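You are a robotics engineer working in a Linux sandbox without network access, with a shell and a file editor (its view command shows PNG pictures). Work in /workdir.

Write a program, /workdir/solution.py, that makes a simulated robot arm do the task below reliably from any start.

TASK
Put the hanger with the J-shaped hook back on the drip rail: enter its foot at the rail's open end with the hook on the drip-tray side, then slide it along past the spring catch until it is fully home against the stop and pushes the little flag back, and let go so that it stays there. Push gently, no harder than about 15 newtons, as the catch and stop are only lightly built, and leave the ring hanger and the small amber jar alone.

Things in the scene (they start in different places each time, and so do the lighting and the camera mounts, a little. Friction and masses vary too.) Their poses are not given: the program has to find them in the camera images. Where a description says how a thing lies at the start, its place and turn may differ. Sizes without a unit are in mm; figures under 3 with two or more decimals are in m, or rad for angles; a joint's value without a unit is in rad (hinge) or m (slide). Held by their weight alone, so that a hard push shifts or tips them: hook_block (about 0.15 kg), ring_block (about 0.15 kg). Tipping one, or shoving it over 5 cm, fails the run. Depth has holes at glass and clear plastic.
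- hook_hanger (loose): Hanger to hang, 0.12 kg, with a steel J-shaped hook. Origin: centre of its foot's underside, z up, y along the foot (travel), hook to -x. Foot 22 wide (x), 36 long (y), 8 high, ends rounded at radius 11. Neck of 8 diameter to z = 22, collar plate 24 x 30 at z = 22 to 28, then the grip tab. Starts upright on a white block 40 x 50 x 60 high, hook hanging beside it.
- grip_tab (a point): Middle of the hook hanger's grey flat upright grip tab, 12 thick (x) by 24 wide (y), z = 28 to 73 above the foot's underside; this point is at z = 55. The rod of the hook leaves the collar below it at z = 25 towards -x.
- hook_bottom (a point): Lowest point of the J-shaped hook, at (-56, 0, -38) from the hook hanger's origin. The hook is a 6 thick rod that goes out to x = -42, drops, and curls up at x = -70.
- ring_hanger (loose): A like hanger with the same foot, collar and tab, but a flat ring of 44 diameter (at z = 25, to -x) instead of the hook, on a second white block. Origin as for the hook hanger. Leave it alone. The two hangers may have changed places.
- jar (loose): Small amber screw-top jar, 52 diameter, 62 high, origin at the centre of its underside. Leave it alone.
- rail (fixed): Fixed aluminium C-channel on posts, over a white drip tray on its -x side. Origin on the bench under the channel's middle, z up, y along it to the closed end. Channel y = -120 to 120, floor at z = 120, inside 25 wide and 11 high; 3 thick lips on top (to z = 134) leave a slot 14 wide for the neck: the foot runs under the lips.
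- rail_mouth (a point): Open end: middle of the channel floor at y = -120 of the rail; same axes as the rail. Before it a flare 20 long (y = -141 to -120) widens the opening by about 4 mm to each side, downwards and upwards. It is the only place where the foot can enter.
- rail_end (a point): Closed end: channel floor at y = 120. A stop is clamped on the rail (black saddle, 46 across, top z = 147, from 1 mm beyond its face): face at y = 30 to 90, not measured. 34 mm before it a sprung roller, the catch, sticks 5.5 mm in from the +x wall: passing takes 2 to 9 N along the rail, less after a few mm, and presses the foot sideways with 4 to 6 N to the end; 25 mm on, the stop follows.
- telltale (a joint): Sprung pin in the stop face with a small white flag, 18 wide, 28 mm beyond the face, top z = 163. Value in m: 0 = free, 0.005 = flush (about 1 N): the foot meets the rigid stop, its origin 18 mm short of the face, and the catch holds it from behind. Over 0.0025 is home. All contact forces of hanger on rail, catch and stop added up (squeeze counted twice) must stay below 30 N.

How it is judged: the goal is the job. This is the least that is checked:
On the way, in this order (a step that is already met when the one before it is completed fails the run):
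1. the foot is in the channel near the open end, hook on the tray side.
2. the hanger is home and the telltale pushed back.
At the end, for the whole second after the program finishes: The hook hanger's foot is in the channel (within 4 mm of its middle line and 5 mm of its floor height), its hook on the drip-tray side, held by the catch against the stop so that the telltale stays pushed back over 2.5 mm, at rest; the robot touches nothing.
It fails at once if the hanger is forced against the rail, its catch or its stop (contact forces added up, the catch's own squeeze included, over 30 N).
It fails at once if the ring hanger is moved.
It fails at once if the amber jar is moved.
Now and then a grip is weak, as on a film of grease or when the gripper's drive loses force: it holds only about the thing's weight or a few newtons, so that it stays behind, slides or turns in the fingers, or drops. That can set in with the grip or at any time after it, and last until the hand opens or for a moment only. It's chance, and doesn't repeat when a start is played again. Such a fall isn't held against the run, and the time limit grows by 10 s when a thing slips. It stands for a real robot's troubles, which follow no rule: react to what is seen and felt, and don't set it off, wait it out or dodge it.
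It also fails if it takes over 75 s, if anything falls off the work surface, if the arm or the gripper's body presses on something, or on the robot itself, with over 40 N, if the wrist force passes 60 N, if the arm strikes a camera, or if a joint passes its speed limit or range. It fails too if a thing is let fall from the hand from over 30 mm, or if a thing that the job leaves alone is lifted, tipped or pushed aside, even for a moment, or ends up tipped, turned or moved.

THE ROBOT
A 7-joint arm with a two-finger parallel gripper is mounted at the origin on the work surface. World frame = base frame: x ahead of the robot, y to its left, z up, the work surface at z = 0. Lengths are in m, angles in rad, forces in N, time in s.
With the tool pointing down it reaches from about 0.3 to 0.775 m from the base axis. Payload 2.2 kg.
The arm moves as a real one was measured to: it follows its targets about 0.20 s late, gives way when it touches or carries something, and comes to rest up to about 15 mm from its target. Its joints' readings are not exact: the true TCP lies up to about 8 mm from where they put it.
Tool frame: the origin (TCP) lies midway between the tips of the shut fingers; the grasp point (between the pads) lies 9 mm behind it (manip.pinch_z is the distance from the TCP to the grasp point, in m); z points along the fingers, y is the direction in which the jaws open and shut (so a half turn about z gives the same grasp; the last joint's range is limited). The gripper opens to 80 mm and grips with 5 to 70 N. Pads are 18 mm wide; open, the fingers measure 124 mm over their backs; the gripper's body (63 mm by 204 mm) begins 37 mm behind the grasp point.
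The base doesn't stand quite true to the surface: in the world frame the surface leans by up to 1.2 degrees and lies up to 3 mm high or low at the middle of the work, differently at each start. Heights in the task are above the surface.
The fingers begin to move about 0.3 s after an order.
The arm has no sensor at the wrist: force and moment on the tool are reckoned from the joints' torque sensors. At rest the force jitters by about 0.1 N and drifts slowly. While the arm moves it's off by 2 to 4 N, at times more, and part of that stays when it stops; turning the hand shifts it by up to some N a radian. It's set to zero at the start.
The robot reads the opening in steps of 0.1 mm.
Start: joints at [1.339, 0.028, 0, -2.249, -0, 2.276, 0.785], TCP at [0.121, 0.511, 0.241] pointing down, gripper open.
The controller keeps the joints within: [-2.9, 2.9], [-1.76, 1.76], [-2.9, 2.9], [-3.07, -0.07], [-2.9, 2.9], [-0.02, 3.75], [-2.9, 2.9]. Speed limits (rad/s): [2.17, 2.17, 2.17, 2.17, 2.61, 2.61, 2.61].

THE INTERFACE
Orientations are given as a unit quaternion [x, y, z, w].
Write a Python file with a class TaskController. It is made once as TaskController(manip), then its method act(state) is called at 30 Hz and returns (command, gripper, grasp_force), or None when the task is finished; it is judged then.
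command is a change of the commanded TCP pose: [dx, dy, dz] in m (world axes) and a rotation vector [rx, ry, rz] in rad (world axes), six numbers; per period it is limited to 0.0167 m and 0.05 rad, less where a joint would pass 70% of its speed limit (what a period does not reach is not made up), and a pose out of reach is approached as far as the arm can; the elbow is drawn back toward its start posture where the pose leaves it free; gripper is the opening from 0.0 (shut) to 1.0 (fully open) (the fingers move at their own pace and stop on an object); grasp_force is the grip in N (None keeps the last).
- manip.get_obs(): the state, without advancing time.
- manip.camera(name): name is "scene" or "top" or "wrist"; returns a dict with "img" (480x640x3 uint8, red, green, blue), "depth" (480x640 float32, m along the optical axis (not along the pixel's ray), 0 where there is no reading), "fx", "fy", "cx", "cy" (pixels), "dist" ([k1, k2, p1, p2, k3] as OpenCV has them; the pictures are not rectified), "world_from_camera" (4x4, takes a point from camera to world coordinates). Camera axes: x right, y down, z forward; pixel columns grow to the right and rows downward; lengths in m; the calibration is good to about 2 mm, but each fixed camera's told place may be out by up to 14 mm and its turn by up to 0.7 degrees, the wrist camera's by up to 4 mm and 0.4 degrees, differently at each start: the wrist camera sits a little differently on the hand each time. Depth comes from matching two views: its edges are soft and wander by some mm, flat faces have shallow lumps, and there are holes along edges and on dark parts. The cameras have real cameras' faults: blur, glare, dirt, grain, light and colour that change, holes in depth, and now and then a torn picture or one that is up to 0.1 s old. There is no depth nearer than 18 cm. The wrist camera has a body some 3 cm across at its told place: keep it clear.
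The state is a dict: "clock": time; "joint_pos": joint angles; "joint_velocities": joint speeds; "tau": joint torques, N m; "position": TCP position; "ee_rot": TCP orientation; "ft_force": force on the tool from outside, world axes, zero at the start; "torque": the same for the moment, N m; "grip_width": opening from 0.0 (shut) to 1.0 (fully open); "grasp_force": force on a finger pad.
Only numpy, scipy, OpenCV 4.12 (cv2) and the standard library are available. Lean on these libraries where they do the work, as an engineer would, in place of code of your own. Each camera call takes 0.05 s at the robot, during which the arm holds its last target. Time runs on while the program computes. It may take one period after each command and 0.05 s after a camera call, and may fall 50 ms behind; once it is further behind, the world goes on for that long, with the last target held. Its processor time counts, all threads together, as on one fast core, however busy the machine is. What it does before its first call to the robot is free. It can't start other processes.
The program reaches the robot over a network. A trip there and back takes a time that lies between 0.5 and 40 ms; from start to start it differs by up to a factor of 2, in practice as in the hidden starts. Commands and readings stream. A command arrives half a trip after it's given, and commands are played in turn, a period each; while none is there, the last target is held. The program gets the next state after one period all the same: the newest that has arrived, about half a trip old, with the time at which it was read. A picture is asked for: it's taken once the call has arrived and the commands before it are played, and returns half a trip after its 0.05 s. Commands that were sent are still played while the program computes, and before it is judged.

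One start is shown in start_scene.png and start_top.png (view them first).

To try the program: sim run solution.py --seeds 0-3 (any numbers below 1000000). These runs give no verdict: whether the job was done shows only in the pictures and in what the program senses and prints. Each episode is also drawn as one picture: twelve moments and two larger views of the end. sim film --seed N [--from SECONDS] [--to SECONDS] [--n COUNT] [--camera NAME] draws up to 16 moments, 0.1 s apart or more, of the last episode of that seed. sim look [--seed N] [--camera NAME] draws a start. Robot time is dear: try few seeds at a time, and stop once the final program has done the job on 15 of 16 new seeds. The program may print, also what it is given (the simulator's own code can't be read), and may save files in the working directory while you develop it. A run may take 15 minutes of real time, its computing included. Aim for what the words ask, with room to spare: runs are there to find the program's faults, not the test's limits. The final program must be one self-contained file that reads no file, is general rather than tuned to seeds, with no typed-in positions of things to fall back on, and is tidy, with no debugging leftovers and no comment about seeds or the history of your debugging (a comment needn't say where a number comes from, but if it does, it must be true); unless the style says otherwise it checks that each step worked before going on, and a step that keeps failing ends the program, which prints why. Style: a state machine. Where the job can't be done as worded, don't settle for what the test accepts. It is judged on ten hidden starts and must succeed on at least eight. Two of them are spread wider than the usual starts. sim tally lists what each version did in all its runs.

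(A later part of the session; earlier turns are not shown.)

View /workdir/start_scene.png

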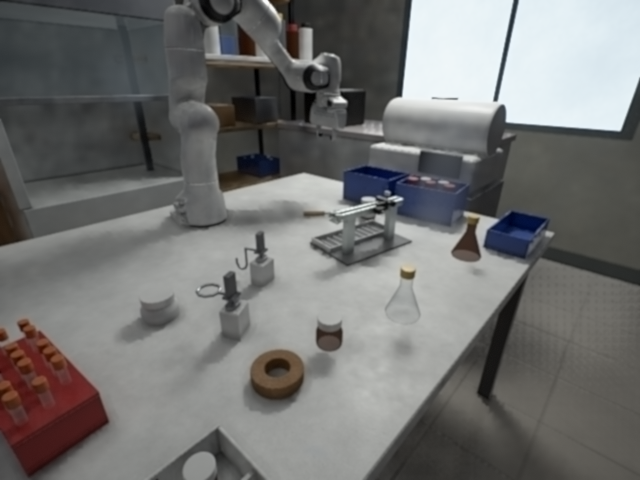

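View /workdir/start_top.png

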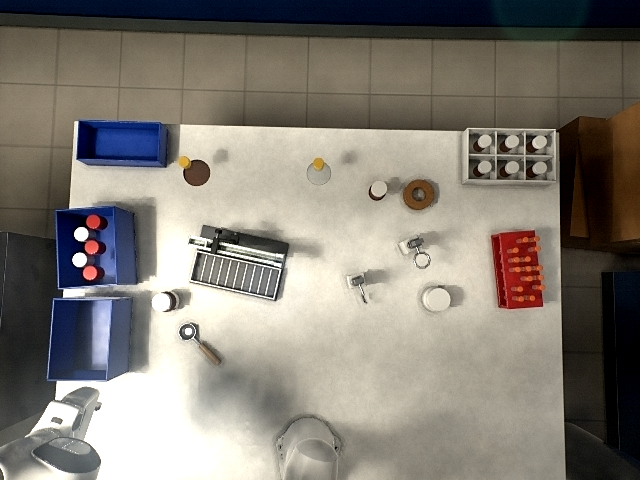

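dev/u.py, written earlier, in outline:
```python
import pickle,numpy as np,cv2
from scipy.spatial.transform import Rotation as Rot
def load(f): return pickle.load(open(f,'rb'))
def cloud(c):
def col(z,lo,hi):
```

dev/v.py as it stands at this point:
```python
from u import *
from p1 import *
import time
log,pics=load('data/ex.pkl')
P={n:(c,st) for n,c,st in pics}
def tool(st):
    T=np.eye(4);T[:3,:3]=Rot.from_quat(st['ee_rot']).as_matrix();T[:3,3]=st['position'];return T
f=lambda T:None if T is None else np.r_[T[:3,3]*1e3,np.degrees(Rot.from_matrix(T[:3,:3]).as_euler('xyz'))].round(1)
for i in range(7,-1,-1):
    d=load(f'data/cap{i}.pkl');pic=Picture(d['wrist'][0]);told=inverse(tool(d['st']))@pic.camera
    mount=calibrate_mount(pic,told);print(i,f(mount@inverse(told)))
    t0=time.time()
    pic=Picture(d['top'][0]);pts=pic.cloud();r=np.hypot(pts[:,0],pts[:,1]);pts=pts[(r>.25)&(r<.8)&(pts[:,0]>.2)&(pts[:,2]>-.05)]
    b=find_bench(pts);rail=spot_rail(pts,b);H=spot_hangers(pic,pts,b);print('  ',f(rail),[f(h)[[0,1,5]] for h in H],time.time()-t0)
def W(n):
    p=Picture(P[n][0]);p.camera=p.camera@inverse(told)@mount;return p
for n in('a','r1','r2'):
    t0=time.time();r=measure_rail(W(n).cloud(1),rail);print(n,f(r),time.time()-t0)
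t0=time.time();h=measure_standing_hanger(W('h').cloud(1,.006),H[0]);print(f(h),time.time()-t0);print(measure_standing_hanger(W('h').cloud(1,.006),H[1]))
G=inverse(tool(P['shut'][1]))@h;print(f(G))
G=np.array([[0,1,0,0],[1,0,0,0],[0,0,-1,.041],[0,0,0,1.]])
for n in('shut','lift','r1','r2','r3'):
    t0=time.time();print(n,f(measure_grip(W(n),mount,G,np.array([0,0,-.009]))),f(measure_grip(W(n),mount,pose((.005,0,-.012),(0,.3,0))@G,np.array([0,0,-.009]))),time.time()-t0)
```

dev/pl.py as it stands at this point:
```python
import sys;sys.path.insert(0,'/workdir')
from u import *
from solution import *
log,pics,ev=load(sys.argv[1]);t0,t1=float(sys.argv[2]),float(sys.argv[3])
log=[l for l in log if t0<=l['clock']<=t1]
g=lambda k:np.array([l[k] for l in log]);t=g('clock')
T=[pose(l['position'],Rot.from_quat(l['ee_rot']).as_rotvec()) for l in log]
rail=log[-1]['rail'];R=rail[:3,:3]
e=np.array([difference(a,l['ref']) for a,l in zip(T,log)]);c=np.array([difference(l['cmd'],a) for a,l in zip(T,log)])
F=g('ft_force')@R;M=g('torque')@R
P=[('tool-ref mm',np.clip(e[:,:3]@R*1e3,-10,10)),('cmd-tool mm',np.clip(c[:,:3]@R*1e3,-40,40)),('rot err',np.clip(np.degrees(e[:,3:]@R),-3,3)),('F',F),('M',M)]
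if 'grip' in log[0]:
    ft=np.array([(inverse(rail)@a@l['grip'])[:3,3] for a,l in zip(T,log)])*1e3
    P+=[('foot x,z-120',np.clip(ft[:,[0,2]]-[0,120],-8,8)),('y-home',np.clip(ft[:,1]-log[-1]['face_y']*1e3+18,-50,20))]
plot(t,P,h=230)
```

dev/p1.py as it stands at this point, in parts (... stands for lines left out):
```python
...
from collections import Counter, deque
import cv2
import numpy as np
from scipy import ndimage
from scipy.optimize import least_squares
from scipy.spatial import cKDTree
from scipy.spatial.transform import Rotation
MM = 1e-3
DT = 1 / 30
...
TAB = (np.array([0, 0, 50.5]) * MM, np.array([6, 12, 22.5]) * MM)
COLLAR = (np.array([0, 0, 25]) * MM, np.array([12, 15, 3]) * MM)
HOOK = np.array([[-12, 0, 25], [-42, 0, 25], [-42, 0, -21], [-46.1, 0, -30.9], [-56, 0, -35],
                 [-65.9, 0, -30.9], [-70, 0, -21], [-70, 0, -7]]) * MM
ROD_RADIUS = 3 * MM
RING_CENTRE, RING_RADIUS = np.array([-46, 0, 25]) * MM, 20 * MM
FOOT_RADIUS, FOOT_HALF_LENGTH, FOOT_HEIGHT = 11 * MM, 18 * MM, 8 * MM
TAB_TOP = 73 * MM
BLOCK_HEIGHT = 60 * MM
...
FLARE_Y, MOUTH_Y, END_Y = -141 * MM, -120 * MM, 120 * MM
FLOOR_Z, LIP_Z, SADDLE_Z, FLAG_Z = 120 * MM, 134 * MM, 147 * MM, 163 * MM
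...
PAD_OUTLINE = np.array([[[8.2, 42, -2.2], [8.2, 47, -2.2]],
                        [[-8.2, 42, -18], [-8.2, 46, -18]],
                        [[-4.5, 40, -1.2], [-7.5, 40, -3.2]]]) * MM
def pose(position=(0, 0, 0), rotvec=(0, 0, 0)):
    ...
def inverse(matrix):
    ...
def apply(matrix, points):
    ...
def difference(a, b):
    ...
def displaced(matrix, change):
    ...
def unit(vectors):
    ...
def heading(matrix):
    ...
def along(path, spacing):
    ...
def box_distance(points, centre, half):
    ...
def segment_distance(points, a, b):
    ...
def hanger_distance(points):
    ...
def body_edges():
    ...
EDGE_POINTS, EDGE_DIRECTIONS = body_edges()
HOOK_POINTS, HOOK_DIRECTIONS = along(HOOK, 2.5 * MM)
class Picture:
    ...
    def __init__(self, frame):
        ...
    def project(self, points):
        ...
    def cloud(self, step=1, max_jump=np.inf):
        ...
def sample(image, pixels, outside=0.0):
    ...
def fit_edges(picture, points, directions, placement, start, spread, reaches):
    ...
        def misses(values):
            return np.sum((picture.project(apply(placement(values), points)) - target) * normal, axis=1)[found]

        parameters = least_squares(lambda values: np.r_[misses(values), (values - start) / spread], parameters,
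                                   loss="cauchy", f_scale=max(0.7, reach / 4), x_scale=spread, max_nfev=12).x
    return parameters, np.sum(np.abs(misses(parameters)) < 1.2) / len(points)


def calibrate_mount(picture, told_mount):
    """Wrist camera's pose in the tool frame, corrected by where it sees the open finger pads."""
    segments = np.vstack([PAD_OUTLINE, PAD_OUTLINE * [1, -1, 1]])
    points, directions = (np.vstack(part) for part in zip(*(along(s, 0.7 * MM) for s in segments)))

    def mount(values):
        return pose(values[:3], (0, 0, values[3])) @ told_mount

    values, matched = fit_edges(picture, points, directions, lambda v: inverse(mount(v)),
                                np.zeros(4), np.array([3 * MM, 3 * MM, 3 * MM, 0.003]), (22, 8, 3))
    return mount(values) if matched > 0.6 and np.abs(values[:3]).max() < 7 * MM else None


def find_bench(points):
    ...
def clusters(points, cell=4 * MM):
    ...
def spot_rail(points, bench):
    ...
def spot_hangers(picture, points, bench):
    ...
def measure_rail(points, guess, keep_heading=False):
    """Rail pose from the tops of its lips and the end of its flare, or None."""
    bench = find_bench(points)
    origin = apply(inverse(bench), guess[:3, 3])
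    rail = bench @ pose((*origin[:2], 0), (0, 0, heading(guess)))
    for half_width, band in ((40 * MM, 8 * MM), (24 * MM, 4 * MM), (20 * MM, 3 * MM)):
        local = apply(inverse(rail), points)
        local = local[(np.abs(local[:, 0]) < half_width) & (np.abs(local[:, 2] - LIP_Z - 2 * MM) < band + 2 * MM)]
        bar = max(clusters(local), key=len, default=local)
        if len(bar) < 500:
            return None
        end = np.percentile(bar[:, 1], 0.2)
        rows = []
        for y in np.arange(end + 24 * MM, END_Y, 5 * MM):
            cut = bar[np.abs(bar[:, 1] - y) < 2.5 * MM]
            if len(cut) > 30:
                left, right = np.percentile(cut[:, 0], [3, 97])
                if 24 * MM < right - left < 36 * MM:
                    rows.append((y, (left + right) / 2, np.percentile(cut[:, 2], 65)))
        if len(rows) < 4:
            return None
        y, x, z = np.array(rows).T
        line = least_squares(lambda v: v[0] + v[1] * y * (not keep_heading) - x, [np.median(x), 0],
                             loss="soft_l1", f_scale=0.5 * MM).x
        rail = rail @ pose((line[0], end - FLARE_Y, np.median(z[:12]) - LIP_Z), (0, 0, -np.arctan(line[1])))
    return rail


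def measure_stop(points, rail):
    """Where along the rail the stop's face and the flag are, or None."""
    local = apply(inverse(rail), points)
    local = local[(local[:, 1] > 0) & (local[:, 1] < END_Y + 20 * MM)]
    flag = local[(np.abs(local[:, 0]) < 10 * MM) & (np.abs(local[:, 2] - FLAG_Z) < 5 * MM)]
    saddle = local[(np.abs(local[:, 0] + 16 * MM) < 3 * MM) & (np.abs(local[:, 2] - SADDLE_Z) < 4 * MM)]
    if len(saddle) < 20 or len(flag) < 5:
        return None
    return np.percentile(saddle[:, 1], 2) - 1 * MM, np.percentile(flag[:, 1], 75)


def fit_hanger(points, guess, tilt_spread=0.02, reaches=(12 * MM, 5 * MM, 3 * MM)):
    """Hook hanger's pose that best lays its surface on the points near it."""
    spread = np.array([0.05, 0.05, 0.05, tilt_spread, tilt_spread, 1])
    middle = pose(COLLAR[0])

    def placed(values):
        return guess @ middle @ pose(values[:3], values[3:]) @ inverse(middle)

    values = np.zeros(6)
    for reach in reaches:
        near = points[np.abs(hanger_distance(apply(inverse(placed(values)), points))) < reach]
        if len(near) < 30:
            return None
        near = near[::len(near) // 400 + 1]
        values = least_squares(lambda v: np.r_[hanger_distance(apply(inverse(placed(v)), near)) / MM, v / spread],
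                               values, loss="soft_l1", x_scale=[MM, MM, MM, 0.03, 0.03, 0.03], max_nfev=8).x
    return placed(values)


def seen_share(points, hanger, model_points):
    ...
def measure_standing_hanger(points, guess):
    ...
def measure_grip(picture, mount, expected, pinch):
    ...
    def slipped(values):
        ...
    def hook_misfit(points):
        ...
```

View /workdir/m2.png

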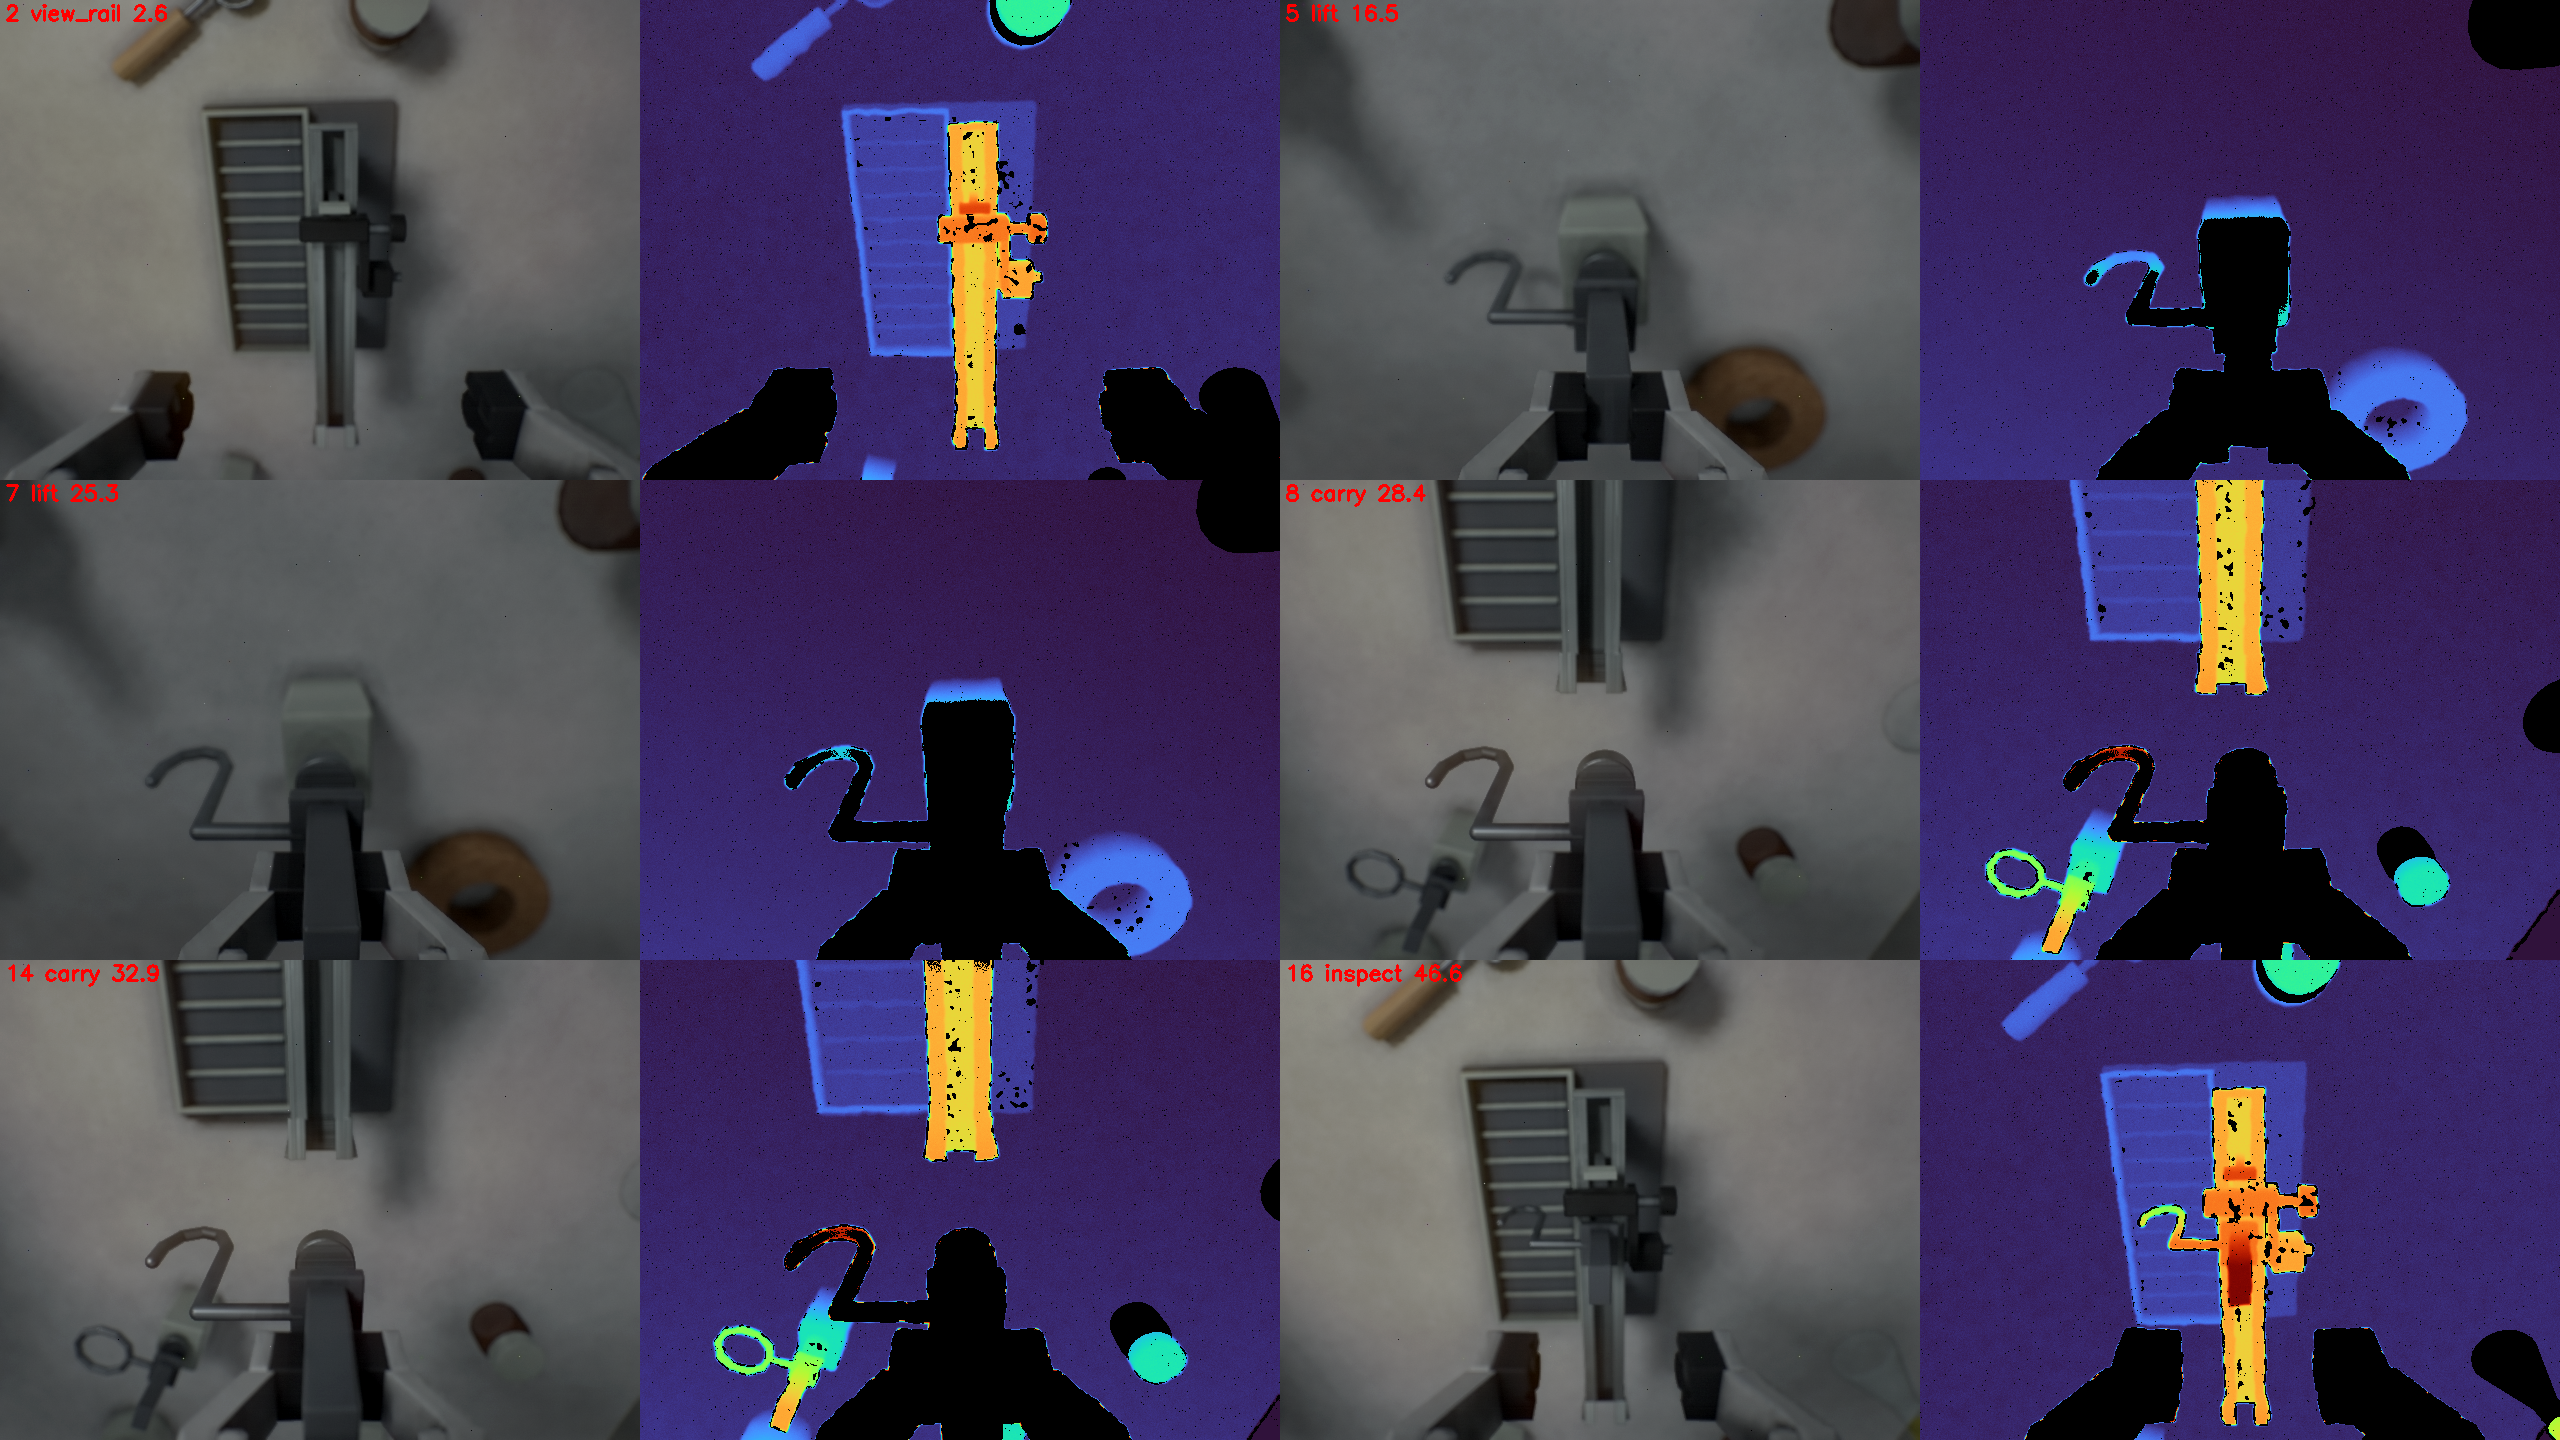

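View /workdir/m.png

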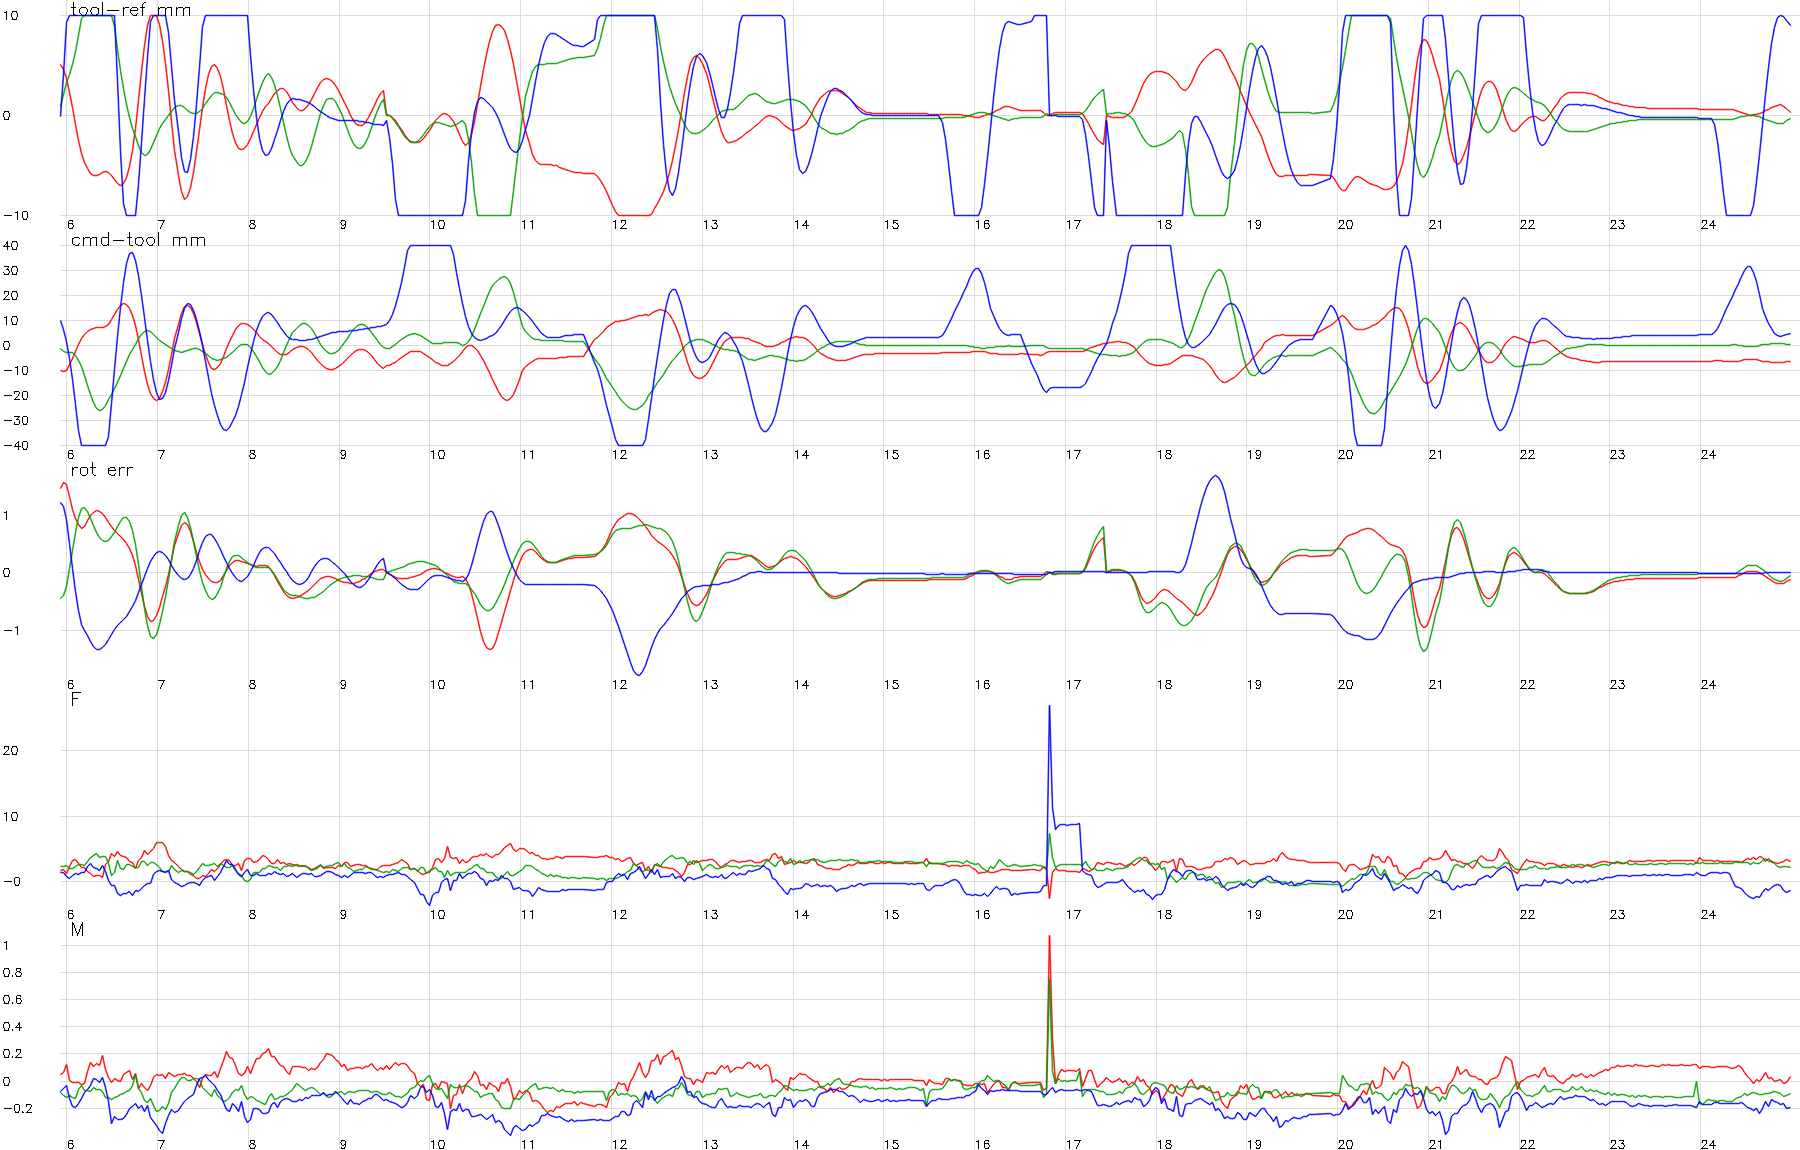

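```bash
cd /workdir; cat > dev/ident.py <<'E'
import sys;sys.path.insert(0,'/workdir')
from u import *
from scipy.optimize import least_squares
def sim(par,t,c,p0):
    w2,b,d,f=par;tt=np.arange(t[0],t[-1],.005);cc=np.interp(tt-d,t,c);p=p0;v=0;o=[]
    for u in cc:
        a=w2*(u-p);v=(v+a*.005)/(1+b*.005);v=np.sign(v)*max(abs(v)-w2*f*.005,0);p+=v*.005;o.append(p)
    return np.interp(t,tt,o)
for fn,t0,t1 in(('data/run_21846463.pkl',6,15),('data/run_21846463.pkl',33.3,39.5),('data/run_21841286.pkl',6.5,11),('data/run_21841286.pkl',22,28.5)):
    log=[l for l in load(fn)[0] if t0<l['clock']<t1];t=np.array([l['clock'] for l in log])
    for ax in range(3):
        c=np.array([l['cmd'][ax,3] for l in log]);p=np.array([l['position'][ax] for l in log])
        r=least_squares(lambda x:(sim(x[:4],t,c+x[4],p[0])-p)[8:]*1e3,[100,12,.06,.002,0],x_scale=[30,3,.02,.001,.001],diff_step=None)
        print(ax,r.x,np.std(r.fun))
E
python3 dev/ident.py
```

```text
0 [1226.0384  225.1563    0.1951    0.0016    0.0012] 1.9576614974360649
1 [10986.618   1899.0863     0.151      0.0001     0.0014] 1.3729908293834017
2 [102.301   12.1419   0.1448   0.0017  -0.0038] 1.6081155303248829
0 [689.7814 509.0099   0.125    0.0001  -0.0041] 0.8881915247355544
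1 [84.5893  8.8869  0.1173  0.0012 -0.0001] 0.4951618006692963
2 [84.3968 10.2826  0.1254  0.003  -0.0046] 0.6645870464287996
0 [87.1379 -0.0584  0.0899  0.0069  0.0003] 2.0800395229306
1 [370.8049 112.6447   0.1605  -0.0024   0.0009] 1.4599893037143412
2 [95.3623 11.0151  0.1321  0.0035 -0.0032] 0.8673227554704263
0 [198.8582  10.3887   0.1766   0.0021  -0.0033] 0.9708936606430882
1 [110.4474  12.1706   0.1268   0.0036   0.0026] 0.575896505054504
2 [73.5469  9.5488  0.104   0.0036 -0.0045] 0.4084310455617811
```

```bash
cd /workdir; cat > dev/tune.py <<'E'
import numpy as np
DT=1/30
def run(ctl,pl,ref,off=.003):
    w2,b,d,f=pl;p=v=0;cs=[];o=[];st=dict(trim=off,x=off,v=0,h=[off]*8,r=[0]*8)
    for r in ref:
        cs.append(ctl(st,r,p));o.append(p)
        for j in range(6):
            i=int(np.floor(len(cs)-1+j/6-d/DT+.5));u=(cs[i] if i>=0 else off)-off;h=DT/6
            v=(v+w2*(u-p)*h)/(1+b*h);v=np.sign(v)*max(abs(v)-w2*f*h,0);p+=v*h
    return np.array(o)
def pi(kp,ki,n=7):
    def c(s,r,p):
        e=s['r'][-n]-p;s['r'].append(r);s['trim']+=ki*DT*e;return r+s['trim']+kp*e
    return c
def imc(a,n=4,w2=85,b=11):
    def c(s,r,p):
        s['trim']+=a*(s['x']-p-s['trim']);u=r+s['trim'];s['h'].append(u)
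        s['v']+=DT*(w2*(s['h'][-n]-s['x'])-b*s['v']);s['x']+=DT*s['v'];return u
    return c
u=np.linspace(0,1,24);A=np.r_[.045*u*u*(3-2*u),np.full(90,.045)];B=np.r_[.15*u*u*(3-2*u),np.full(90,.15)];C=.003*np.sin(np.arange(200)*DT*1.5)*3
for name,c in[('pi1,4',pi(1,4)),('pi.3,2.5',pi(.3,2.5)),('pi.2,2',pi(.2,2)),('pi.4,3',pi(.4,3))]+[(f'imc{a},{n},{b}',imc(a,n,85,b)) for a in(1,.5,.3) for n in(3,4) for b in(10,13)]:
    s=''
    for pl in[(85,10,.12,.003),(85,9,.14,.0015),(110,12,.10,.005),(100,16,.12,.003)]:
        s+=' |'
        for R in(A,B):
            o=run(c,pl,R);e=abs(o-R[-1]);s+=' %.2f/%.1f'%((np.nonzero(e>.001)[0].max()-23)*DT,(o.max()-R[-1])*1e3)
        s+=' %.1f'%(abs(run(c,pl,C)[7:]-C[:-7]).max()*1e3)
    print(name.ljust(14),s)
E
python3 dev/tune.py
```

```text
pi1,4           | 0.63/2.6 1.33/6.9 3.1 | 1.87/5.1 3.00/53.6 2.1 | 0.37/0.8 0.43/-0.0 4.5 | 0.83/3.2 0.57/11.1 3.5
pi.3,2.5        | 0.97/3.5 2.27/10.9 4.3 | 0.57/5.3 1.83/16.9 2.6 | 0.17/-0.0 0.20/-0.7 6.2 | 1.37/3.7 1.07/12.6 4.6
pi.2,2          | 1.27/3.0 0.70/10.2 4.7 | 0.67/4.7 1.13/15.6 2.8 | 0.17/-0.0 0.20/-0.3 6.6 | 1.83/3.0 1.40/11.0 4.9
pi.4,3          | 0.80/3.8 1.33/11.2 4.0 | 1.20/5.7 1.37/17.6 2.5 | 0.13/-0.0 1.57/-0.0 5.8 | 1.10/4.2 0.87/13.7 4.2
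imc1,3,10       | 2.43/8.7 2.73/25.4 3.2 | 3.00/11.0 3.00/34.3 2.4 | 3.00/3.5 1.73/9.5 4.5 | 2.80/9.5 3.00/29.4 3.3
imc1,3,13       | 0.57/4.1 2.23/11.0 3.4 | 1.67/6.3 2.23/18.8 2.3 | 0.13/0.0 0.83/0.2 4.9 | 0.80/4.8 1.67/14.8 3.5
imc1,4,10       | 2.00/4.7 1.43/13.4 3.5 | 1.20/6.5 2.37/19.8 2.3 | 0.10/0.7 1.60/1.9 5.0 | 2.27/6.0 1.63/18.5 3.7
imc1,4,13       | 0.10/0.9 1.33/1.6 3.9 | 1.17/2.6 1.27/7.2 2.6 | 0.57/-0.0 0.67/-0.0 5.3 | 1.27/2.1 0.87/6.5 3.9
imc0.5,3,10     | 2.90/9.1 3.00/26.9 3.4 | 2.73/11.4 2.80/35.6 2.2 | 0.97/4.0 1.97/10.7 4.9 | 3.00/9.6 3.00/29.9 3.7
imc0.5,3,13     | 0.60/4.9 2.60/13.5 3.6 | 1.00/7.0 1.83/21.3 2.3 | 0.10/0.2 0.20/0.1 5.2 | 0.87/5.2 1.87/16.1 3.8
imc0.5,4,10     | 2.27/5.0 1.60/14.4 3.8 | 1.37/6.8 1.67/21.0 2.4 | 0.10/0.8 1.77/1.8 5.3 | 2.63/6.0 1.80/18.7 4.0
imc0.5,4,13     | 1.00/1.5 1.37/3.1 4.0 | 1.27/3.2 1.37/9.4 2.6 | 0.60/-0.0 0.70/-0.0 5.7 | 1.33/2.3 0.90/7.1 4.2
imc0.3,3,10     | 1.80/8.9 2.47/26.8 3.8 | 2.20/11.0 2.53/34.8 2.3 | 1.10/4.1 2.53/11.4 5.3 | 2.10/9.2 3.00/29.0 4.0
imc0.3,3,13     | 0.70/5.2 1.20/14.9 3.9 | 1.17/7.2 2.40/22.3 2.4 | 0.10/0.7 0.13/0.7 5.6 | 1.00/5.3 2.23/16.5 4.2
imc0.3,4,10     | 0.83/5.0 2.03/14.7 4.1 | 1.63/6.8 2.10/21.2 2.5 | 0.10/0.8 1.90/1.9 5.7 | 1.07/5.8 2.13/18.2 4.3
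imc0.3,4,13     | 1.03/1.8 1.53/4.6 4.2 | 0.47/3.6 1.60/10.7 2.6 | 0.73/-0.0 0.80/-0.0 6.1 | 1.50/2.4 1.00/7.4 4.5
```

```bash
cd /workdir; python3 - <<'E'
s=open('dev/p1.py').read()
s=s.replace("bar = max(clusters(local), key","bar = max(clusters(local, 7 * MM), key")
a=s.index("def measure_stop");b=s.index("def fit_hanger")
s=s[:a]+'''def measure_stop(points, rail, beyond=0.0):
    """Where along the rail the stop's face and the flag are, or None."""
    local = apply(inverse(rail), points)
    local = local[(local[:, 1] > beyond) & (local[:, 1] < END_Y + 20 * MM)]
    saddle = local[(np.abs(local[:, 0] + 19 * MM) < 3 * MM) & (np.abs(local[:, 2] - SADDLE_Z) < 5 * MM)]
    if len(saddle) < 20:
        return None
    face_y = np.percentile(saddle[:, 1], 2) - 1 * MM
    flag = local[(np.abs(local[:, 0]) < 10 * MM) & (local[:, 1] > face_y + 15 * MM) & (local[:, 2] > SADDLE_Z + 7 * MM)]
    if len(flag) < 20:
        return None
    return face_y, flag[flag[:, 2] > np.percentile(flag[:, 2], 95) - 3 * MM, 1].mean()


'''+s[b:]
open('dev/p1.py','w').write(s)
E
cat > dev/v.py <<'E'
from u import *
from p1 import *
f=lambda T:None if T is None else np.r_[T[:3,3]*1e3,np.degrees(Rot.from_matrix(T[:3,:3]).as_euler('xyz'))].round(1)
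for fn in('data/run_21841286.pkl','data/run_21846463.pkl'):
    log,pics,ev=load(fn);L=log[-1];rail=L['rail']
    for n,name,t,c,s in pics:
        p=Picture(c);p.camera=p.camera@inverse(L['told_mount'])@L['mount']
        if name in('view_rail','carry','inspect'):
            pts=p.cloud();r=measure_rail(pts,rail,name=='carry')
            if r is None: print(name,None);continue
            print(name,f(inverse(rail)@r@pose((0,-.12,.134))),f(inverse(rail)@r@pose((0,.04,.134)))[:3],name!='carry' and np.array(measure_stop(pts,r,0 if name=='view_rail' else L['face_y']-.01))*1e3)
        if name in('lift','carry','line_up'): print('      grip',f(measure_grip(p,L['mount'],s['grip'],L['pinch'])),f(s['grip']))
    l=[l for l in log if l['name']=='push_home'][-10];print('final foot',f(inverse(rail)@pose(l['position'],Rot.from_quat(l['ee_rot']).as_rotvec())@l['grip']))
E
python3 dev/v.py; python3 dev/pl.py data/run_21841286.pkl 24 34
```

View /workdir/m.png

```text
view_rail [   4.  -120.3  133.7    0.3   -0.     0.3] [  3.2  39.7 134.5] [ 81.2104 108.6337]
      grip [   4.2   -0.1   38.8 -179.6    0.    90. ] [  1.   -0.   39.1 180.    0.   90. ]
carry [   0.1 -119.7  134.1    0.     0.    -0. ] [  0.1  40.3 134.1] False
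      grip [  4.2  -0.3  38.9 179.7   0.   90. ] [   4.2   -0.1   38.8 -179.6    0.    90. ]
carry [   0.1 -119.8  134.     0.     0.    -0. ] [  0.1  40.2 134. ] False
      grip [  4.2  -0.3  38.8 179.4   0.   90. ] [  4.2  -0.3  38.9 179.7   0.   90. ]
carry [   0.  -119.9  134.1    0.     0.    -0. ] [  0.   40.1 134.1] False
      grip [  4.2  -0.3  38.9 179.8   0.   90. ] [  4.2  -0.3  38.8 179.4   0.   90. ]
carry [   0. -120.  134.    0.    0.   -0.] [  0.1  40.  134. ] False
      grip [  4.1  -0.3  38.9 179.8   0.   90. ] [  4.2  -0.3  38.9 179.8   0.   90. ]
carry [   0.1 -120.2  134.     0.     0.    -0. ] [  0.1  39.8 134. ] False
      grip [  4.1  -0.3  39.1 179.9   0.   90. ] [  4.1  -0.3  38.9 179.8   0.   90. ]
carry [   0.1 -120.1  134.    -0.     0.    -0. ] [  0.1  39.9 134. ] False
      grip [  4.2  -0.3  38.9 179.7   0.   90. ] [  4.1  -0.3  39.1 179.9   0.   90. ]
carry [   0.1 -120.   134.1    0.     0.    -0. ] [  0.1  40.  134.1] False
      grip [  4.1  -0.3  38.9 179.8   0.   90. ] [  4.2  -0.3  38.9 179.7   0.   90. ]
carry [   0.  -120.3  134.     0.    -0.    -0. ] [  0.   39.7 134.1] False
      grip [  4.2  -0.3  38.9 179.7   0.   90. ] [  4.1  -0.3  38.9 179.8   0.   90. ]
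carry [  -0.  -120.2  134.     0.     0.    -0. ] [ -0.   39.8 134. ] False
      grip [  4.2  -0.3  38.9 179.7   0.   90. ] [  4.2  -0.3  38.9 179.7   0.   90. ]
carry [   0.1 -119.9  134.1   -0.     0.    -0. ] [  0.1  40.1 134.1] False
      grip [  4.1  -0.3  38.9 179.7   0.   90. ] [  4.2  -0.3  38.9 179.7   0.   90. ]
carry [   0.  -119.9  134.     0.     0.    -0. ] [  0.   40.1 134. ] False
      grip [  4.1  -0.3  39.  179.8   0.   90. ] [  4.1  -0.3  38.9 179.7   0.   90. ]
      grip [  4.1  -0.2  38.9 179.5   0.   90. ] [  4.1  -0.3  39.  179.8   0.   90. ]
inspect [   4.  -117.9  133.6    0.4   -0.     0.2] [  3.3  42.1 134.8] [ 79.9774 112.356 ]
final foot [ -0.7  63.3 121.6  -0.2   0.   -0. ]
view_rail [   6.8 -118.2  135.6    0.5   -0.2    0.7] [  4.9  41.7 136.9] [50.6065 77.5623]
      grip [  1.8  -0.2  61.6 179.9   0.   90. ] [  0.4   0.   39.1 180.    0.   90. ]
      grip [   2.9   -0.1   38.5 -179.9    0.    90. ] [  0.5   0.   38.9 180.    0.   90. ]
carry [   0.4 -119.9  134.1    0.    -0.    -0. ] [  0.4  40.1 134.1] False
      grip [  2.9  -0.3  38.4 180.    0.   90. ] [   2.9   -0.1   38.5 -179.9    0.    90. ]
carry [   0.2 -120.3  134.2    0.    -0.    -0. ] [  0.2  39.7 134.2] False
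      grip [   2.8   -0.3   38.4 -180.     0.    90. ] [  2.9  -0.3  38.4 180.    0.   90. ]
carry [   0.4 -119.5  134.1    0.    -0.    -0. ] [  0.4  40.5 134.1] False
      grip [  2.9  -0.3  38.3 180.    0.   90. ] [   2.8   -0.3   38.4 -180.     0.    90. ]
carry [   0.2 -119.4  134.1    0.    -0.    -0. ] [  0.2  40.6 134.2] False
      grip [  2.9  -0.2  38.3 179.9   0.   90. ] [  2.9  -0.3  38.3 180.    0.   90. ]
carry [   0.3 -119.6  134.     0.    -0.    -0. ] [  0.3  40.4 134.1] False
      grip [  2.9  -0.2  38.3 180.    0.   90. ] [  2.9  -0.2  38.3 179.9   0.   90. ]
carry [   0.4 -119.6  134.1    0.    -0.    -0. ] [  0.4  40.4 134.1] False
      grip [   2.9   -0.3   38.4 -179.9    0.    90. ] [  2.9  -0.2  38.3 180.    0.   90. ]
carry [  -0. -120.  134.   -0.    0.   -0.] [  0.  40. 134.] False
      grip [  3.   -0.2  38.2 179.9   0.   90. ] [   2.9   -0.3   38.4 -179.9    0.    90. ]
      grip [   2.9   -0.2   38.4 -180.     0.    90. ] [  3.   -0.2  38.2 179.9   0.   90. ]
inspect [   7.  -120.5  135.7    0.5   -0.2    0.9] [  4.6  39.4 137. ] [52.9211 85.1523]
final foot [  1.   35.  124.4  -0.1   0.2  -0.1]
```

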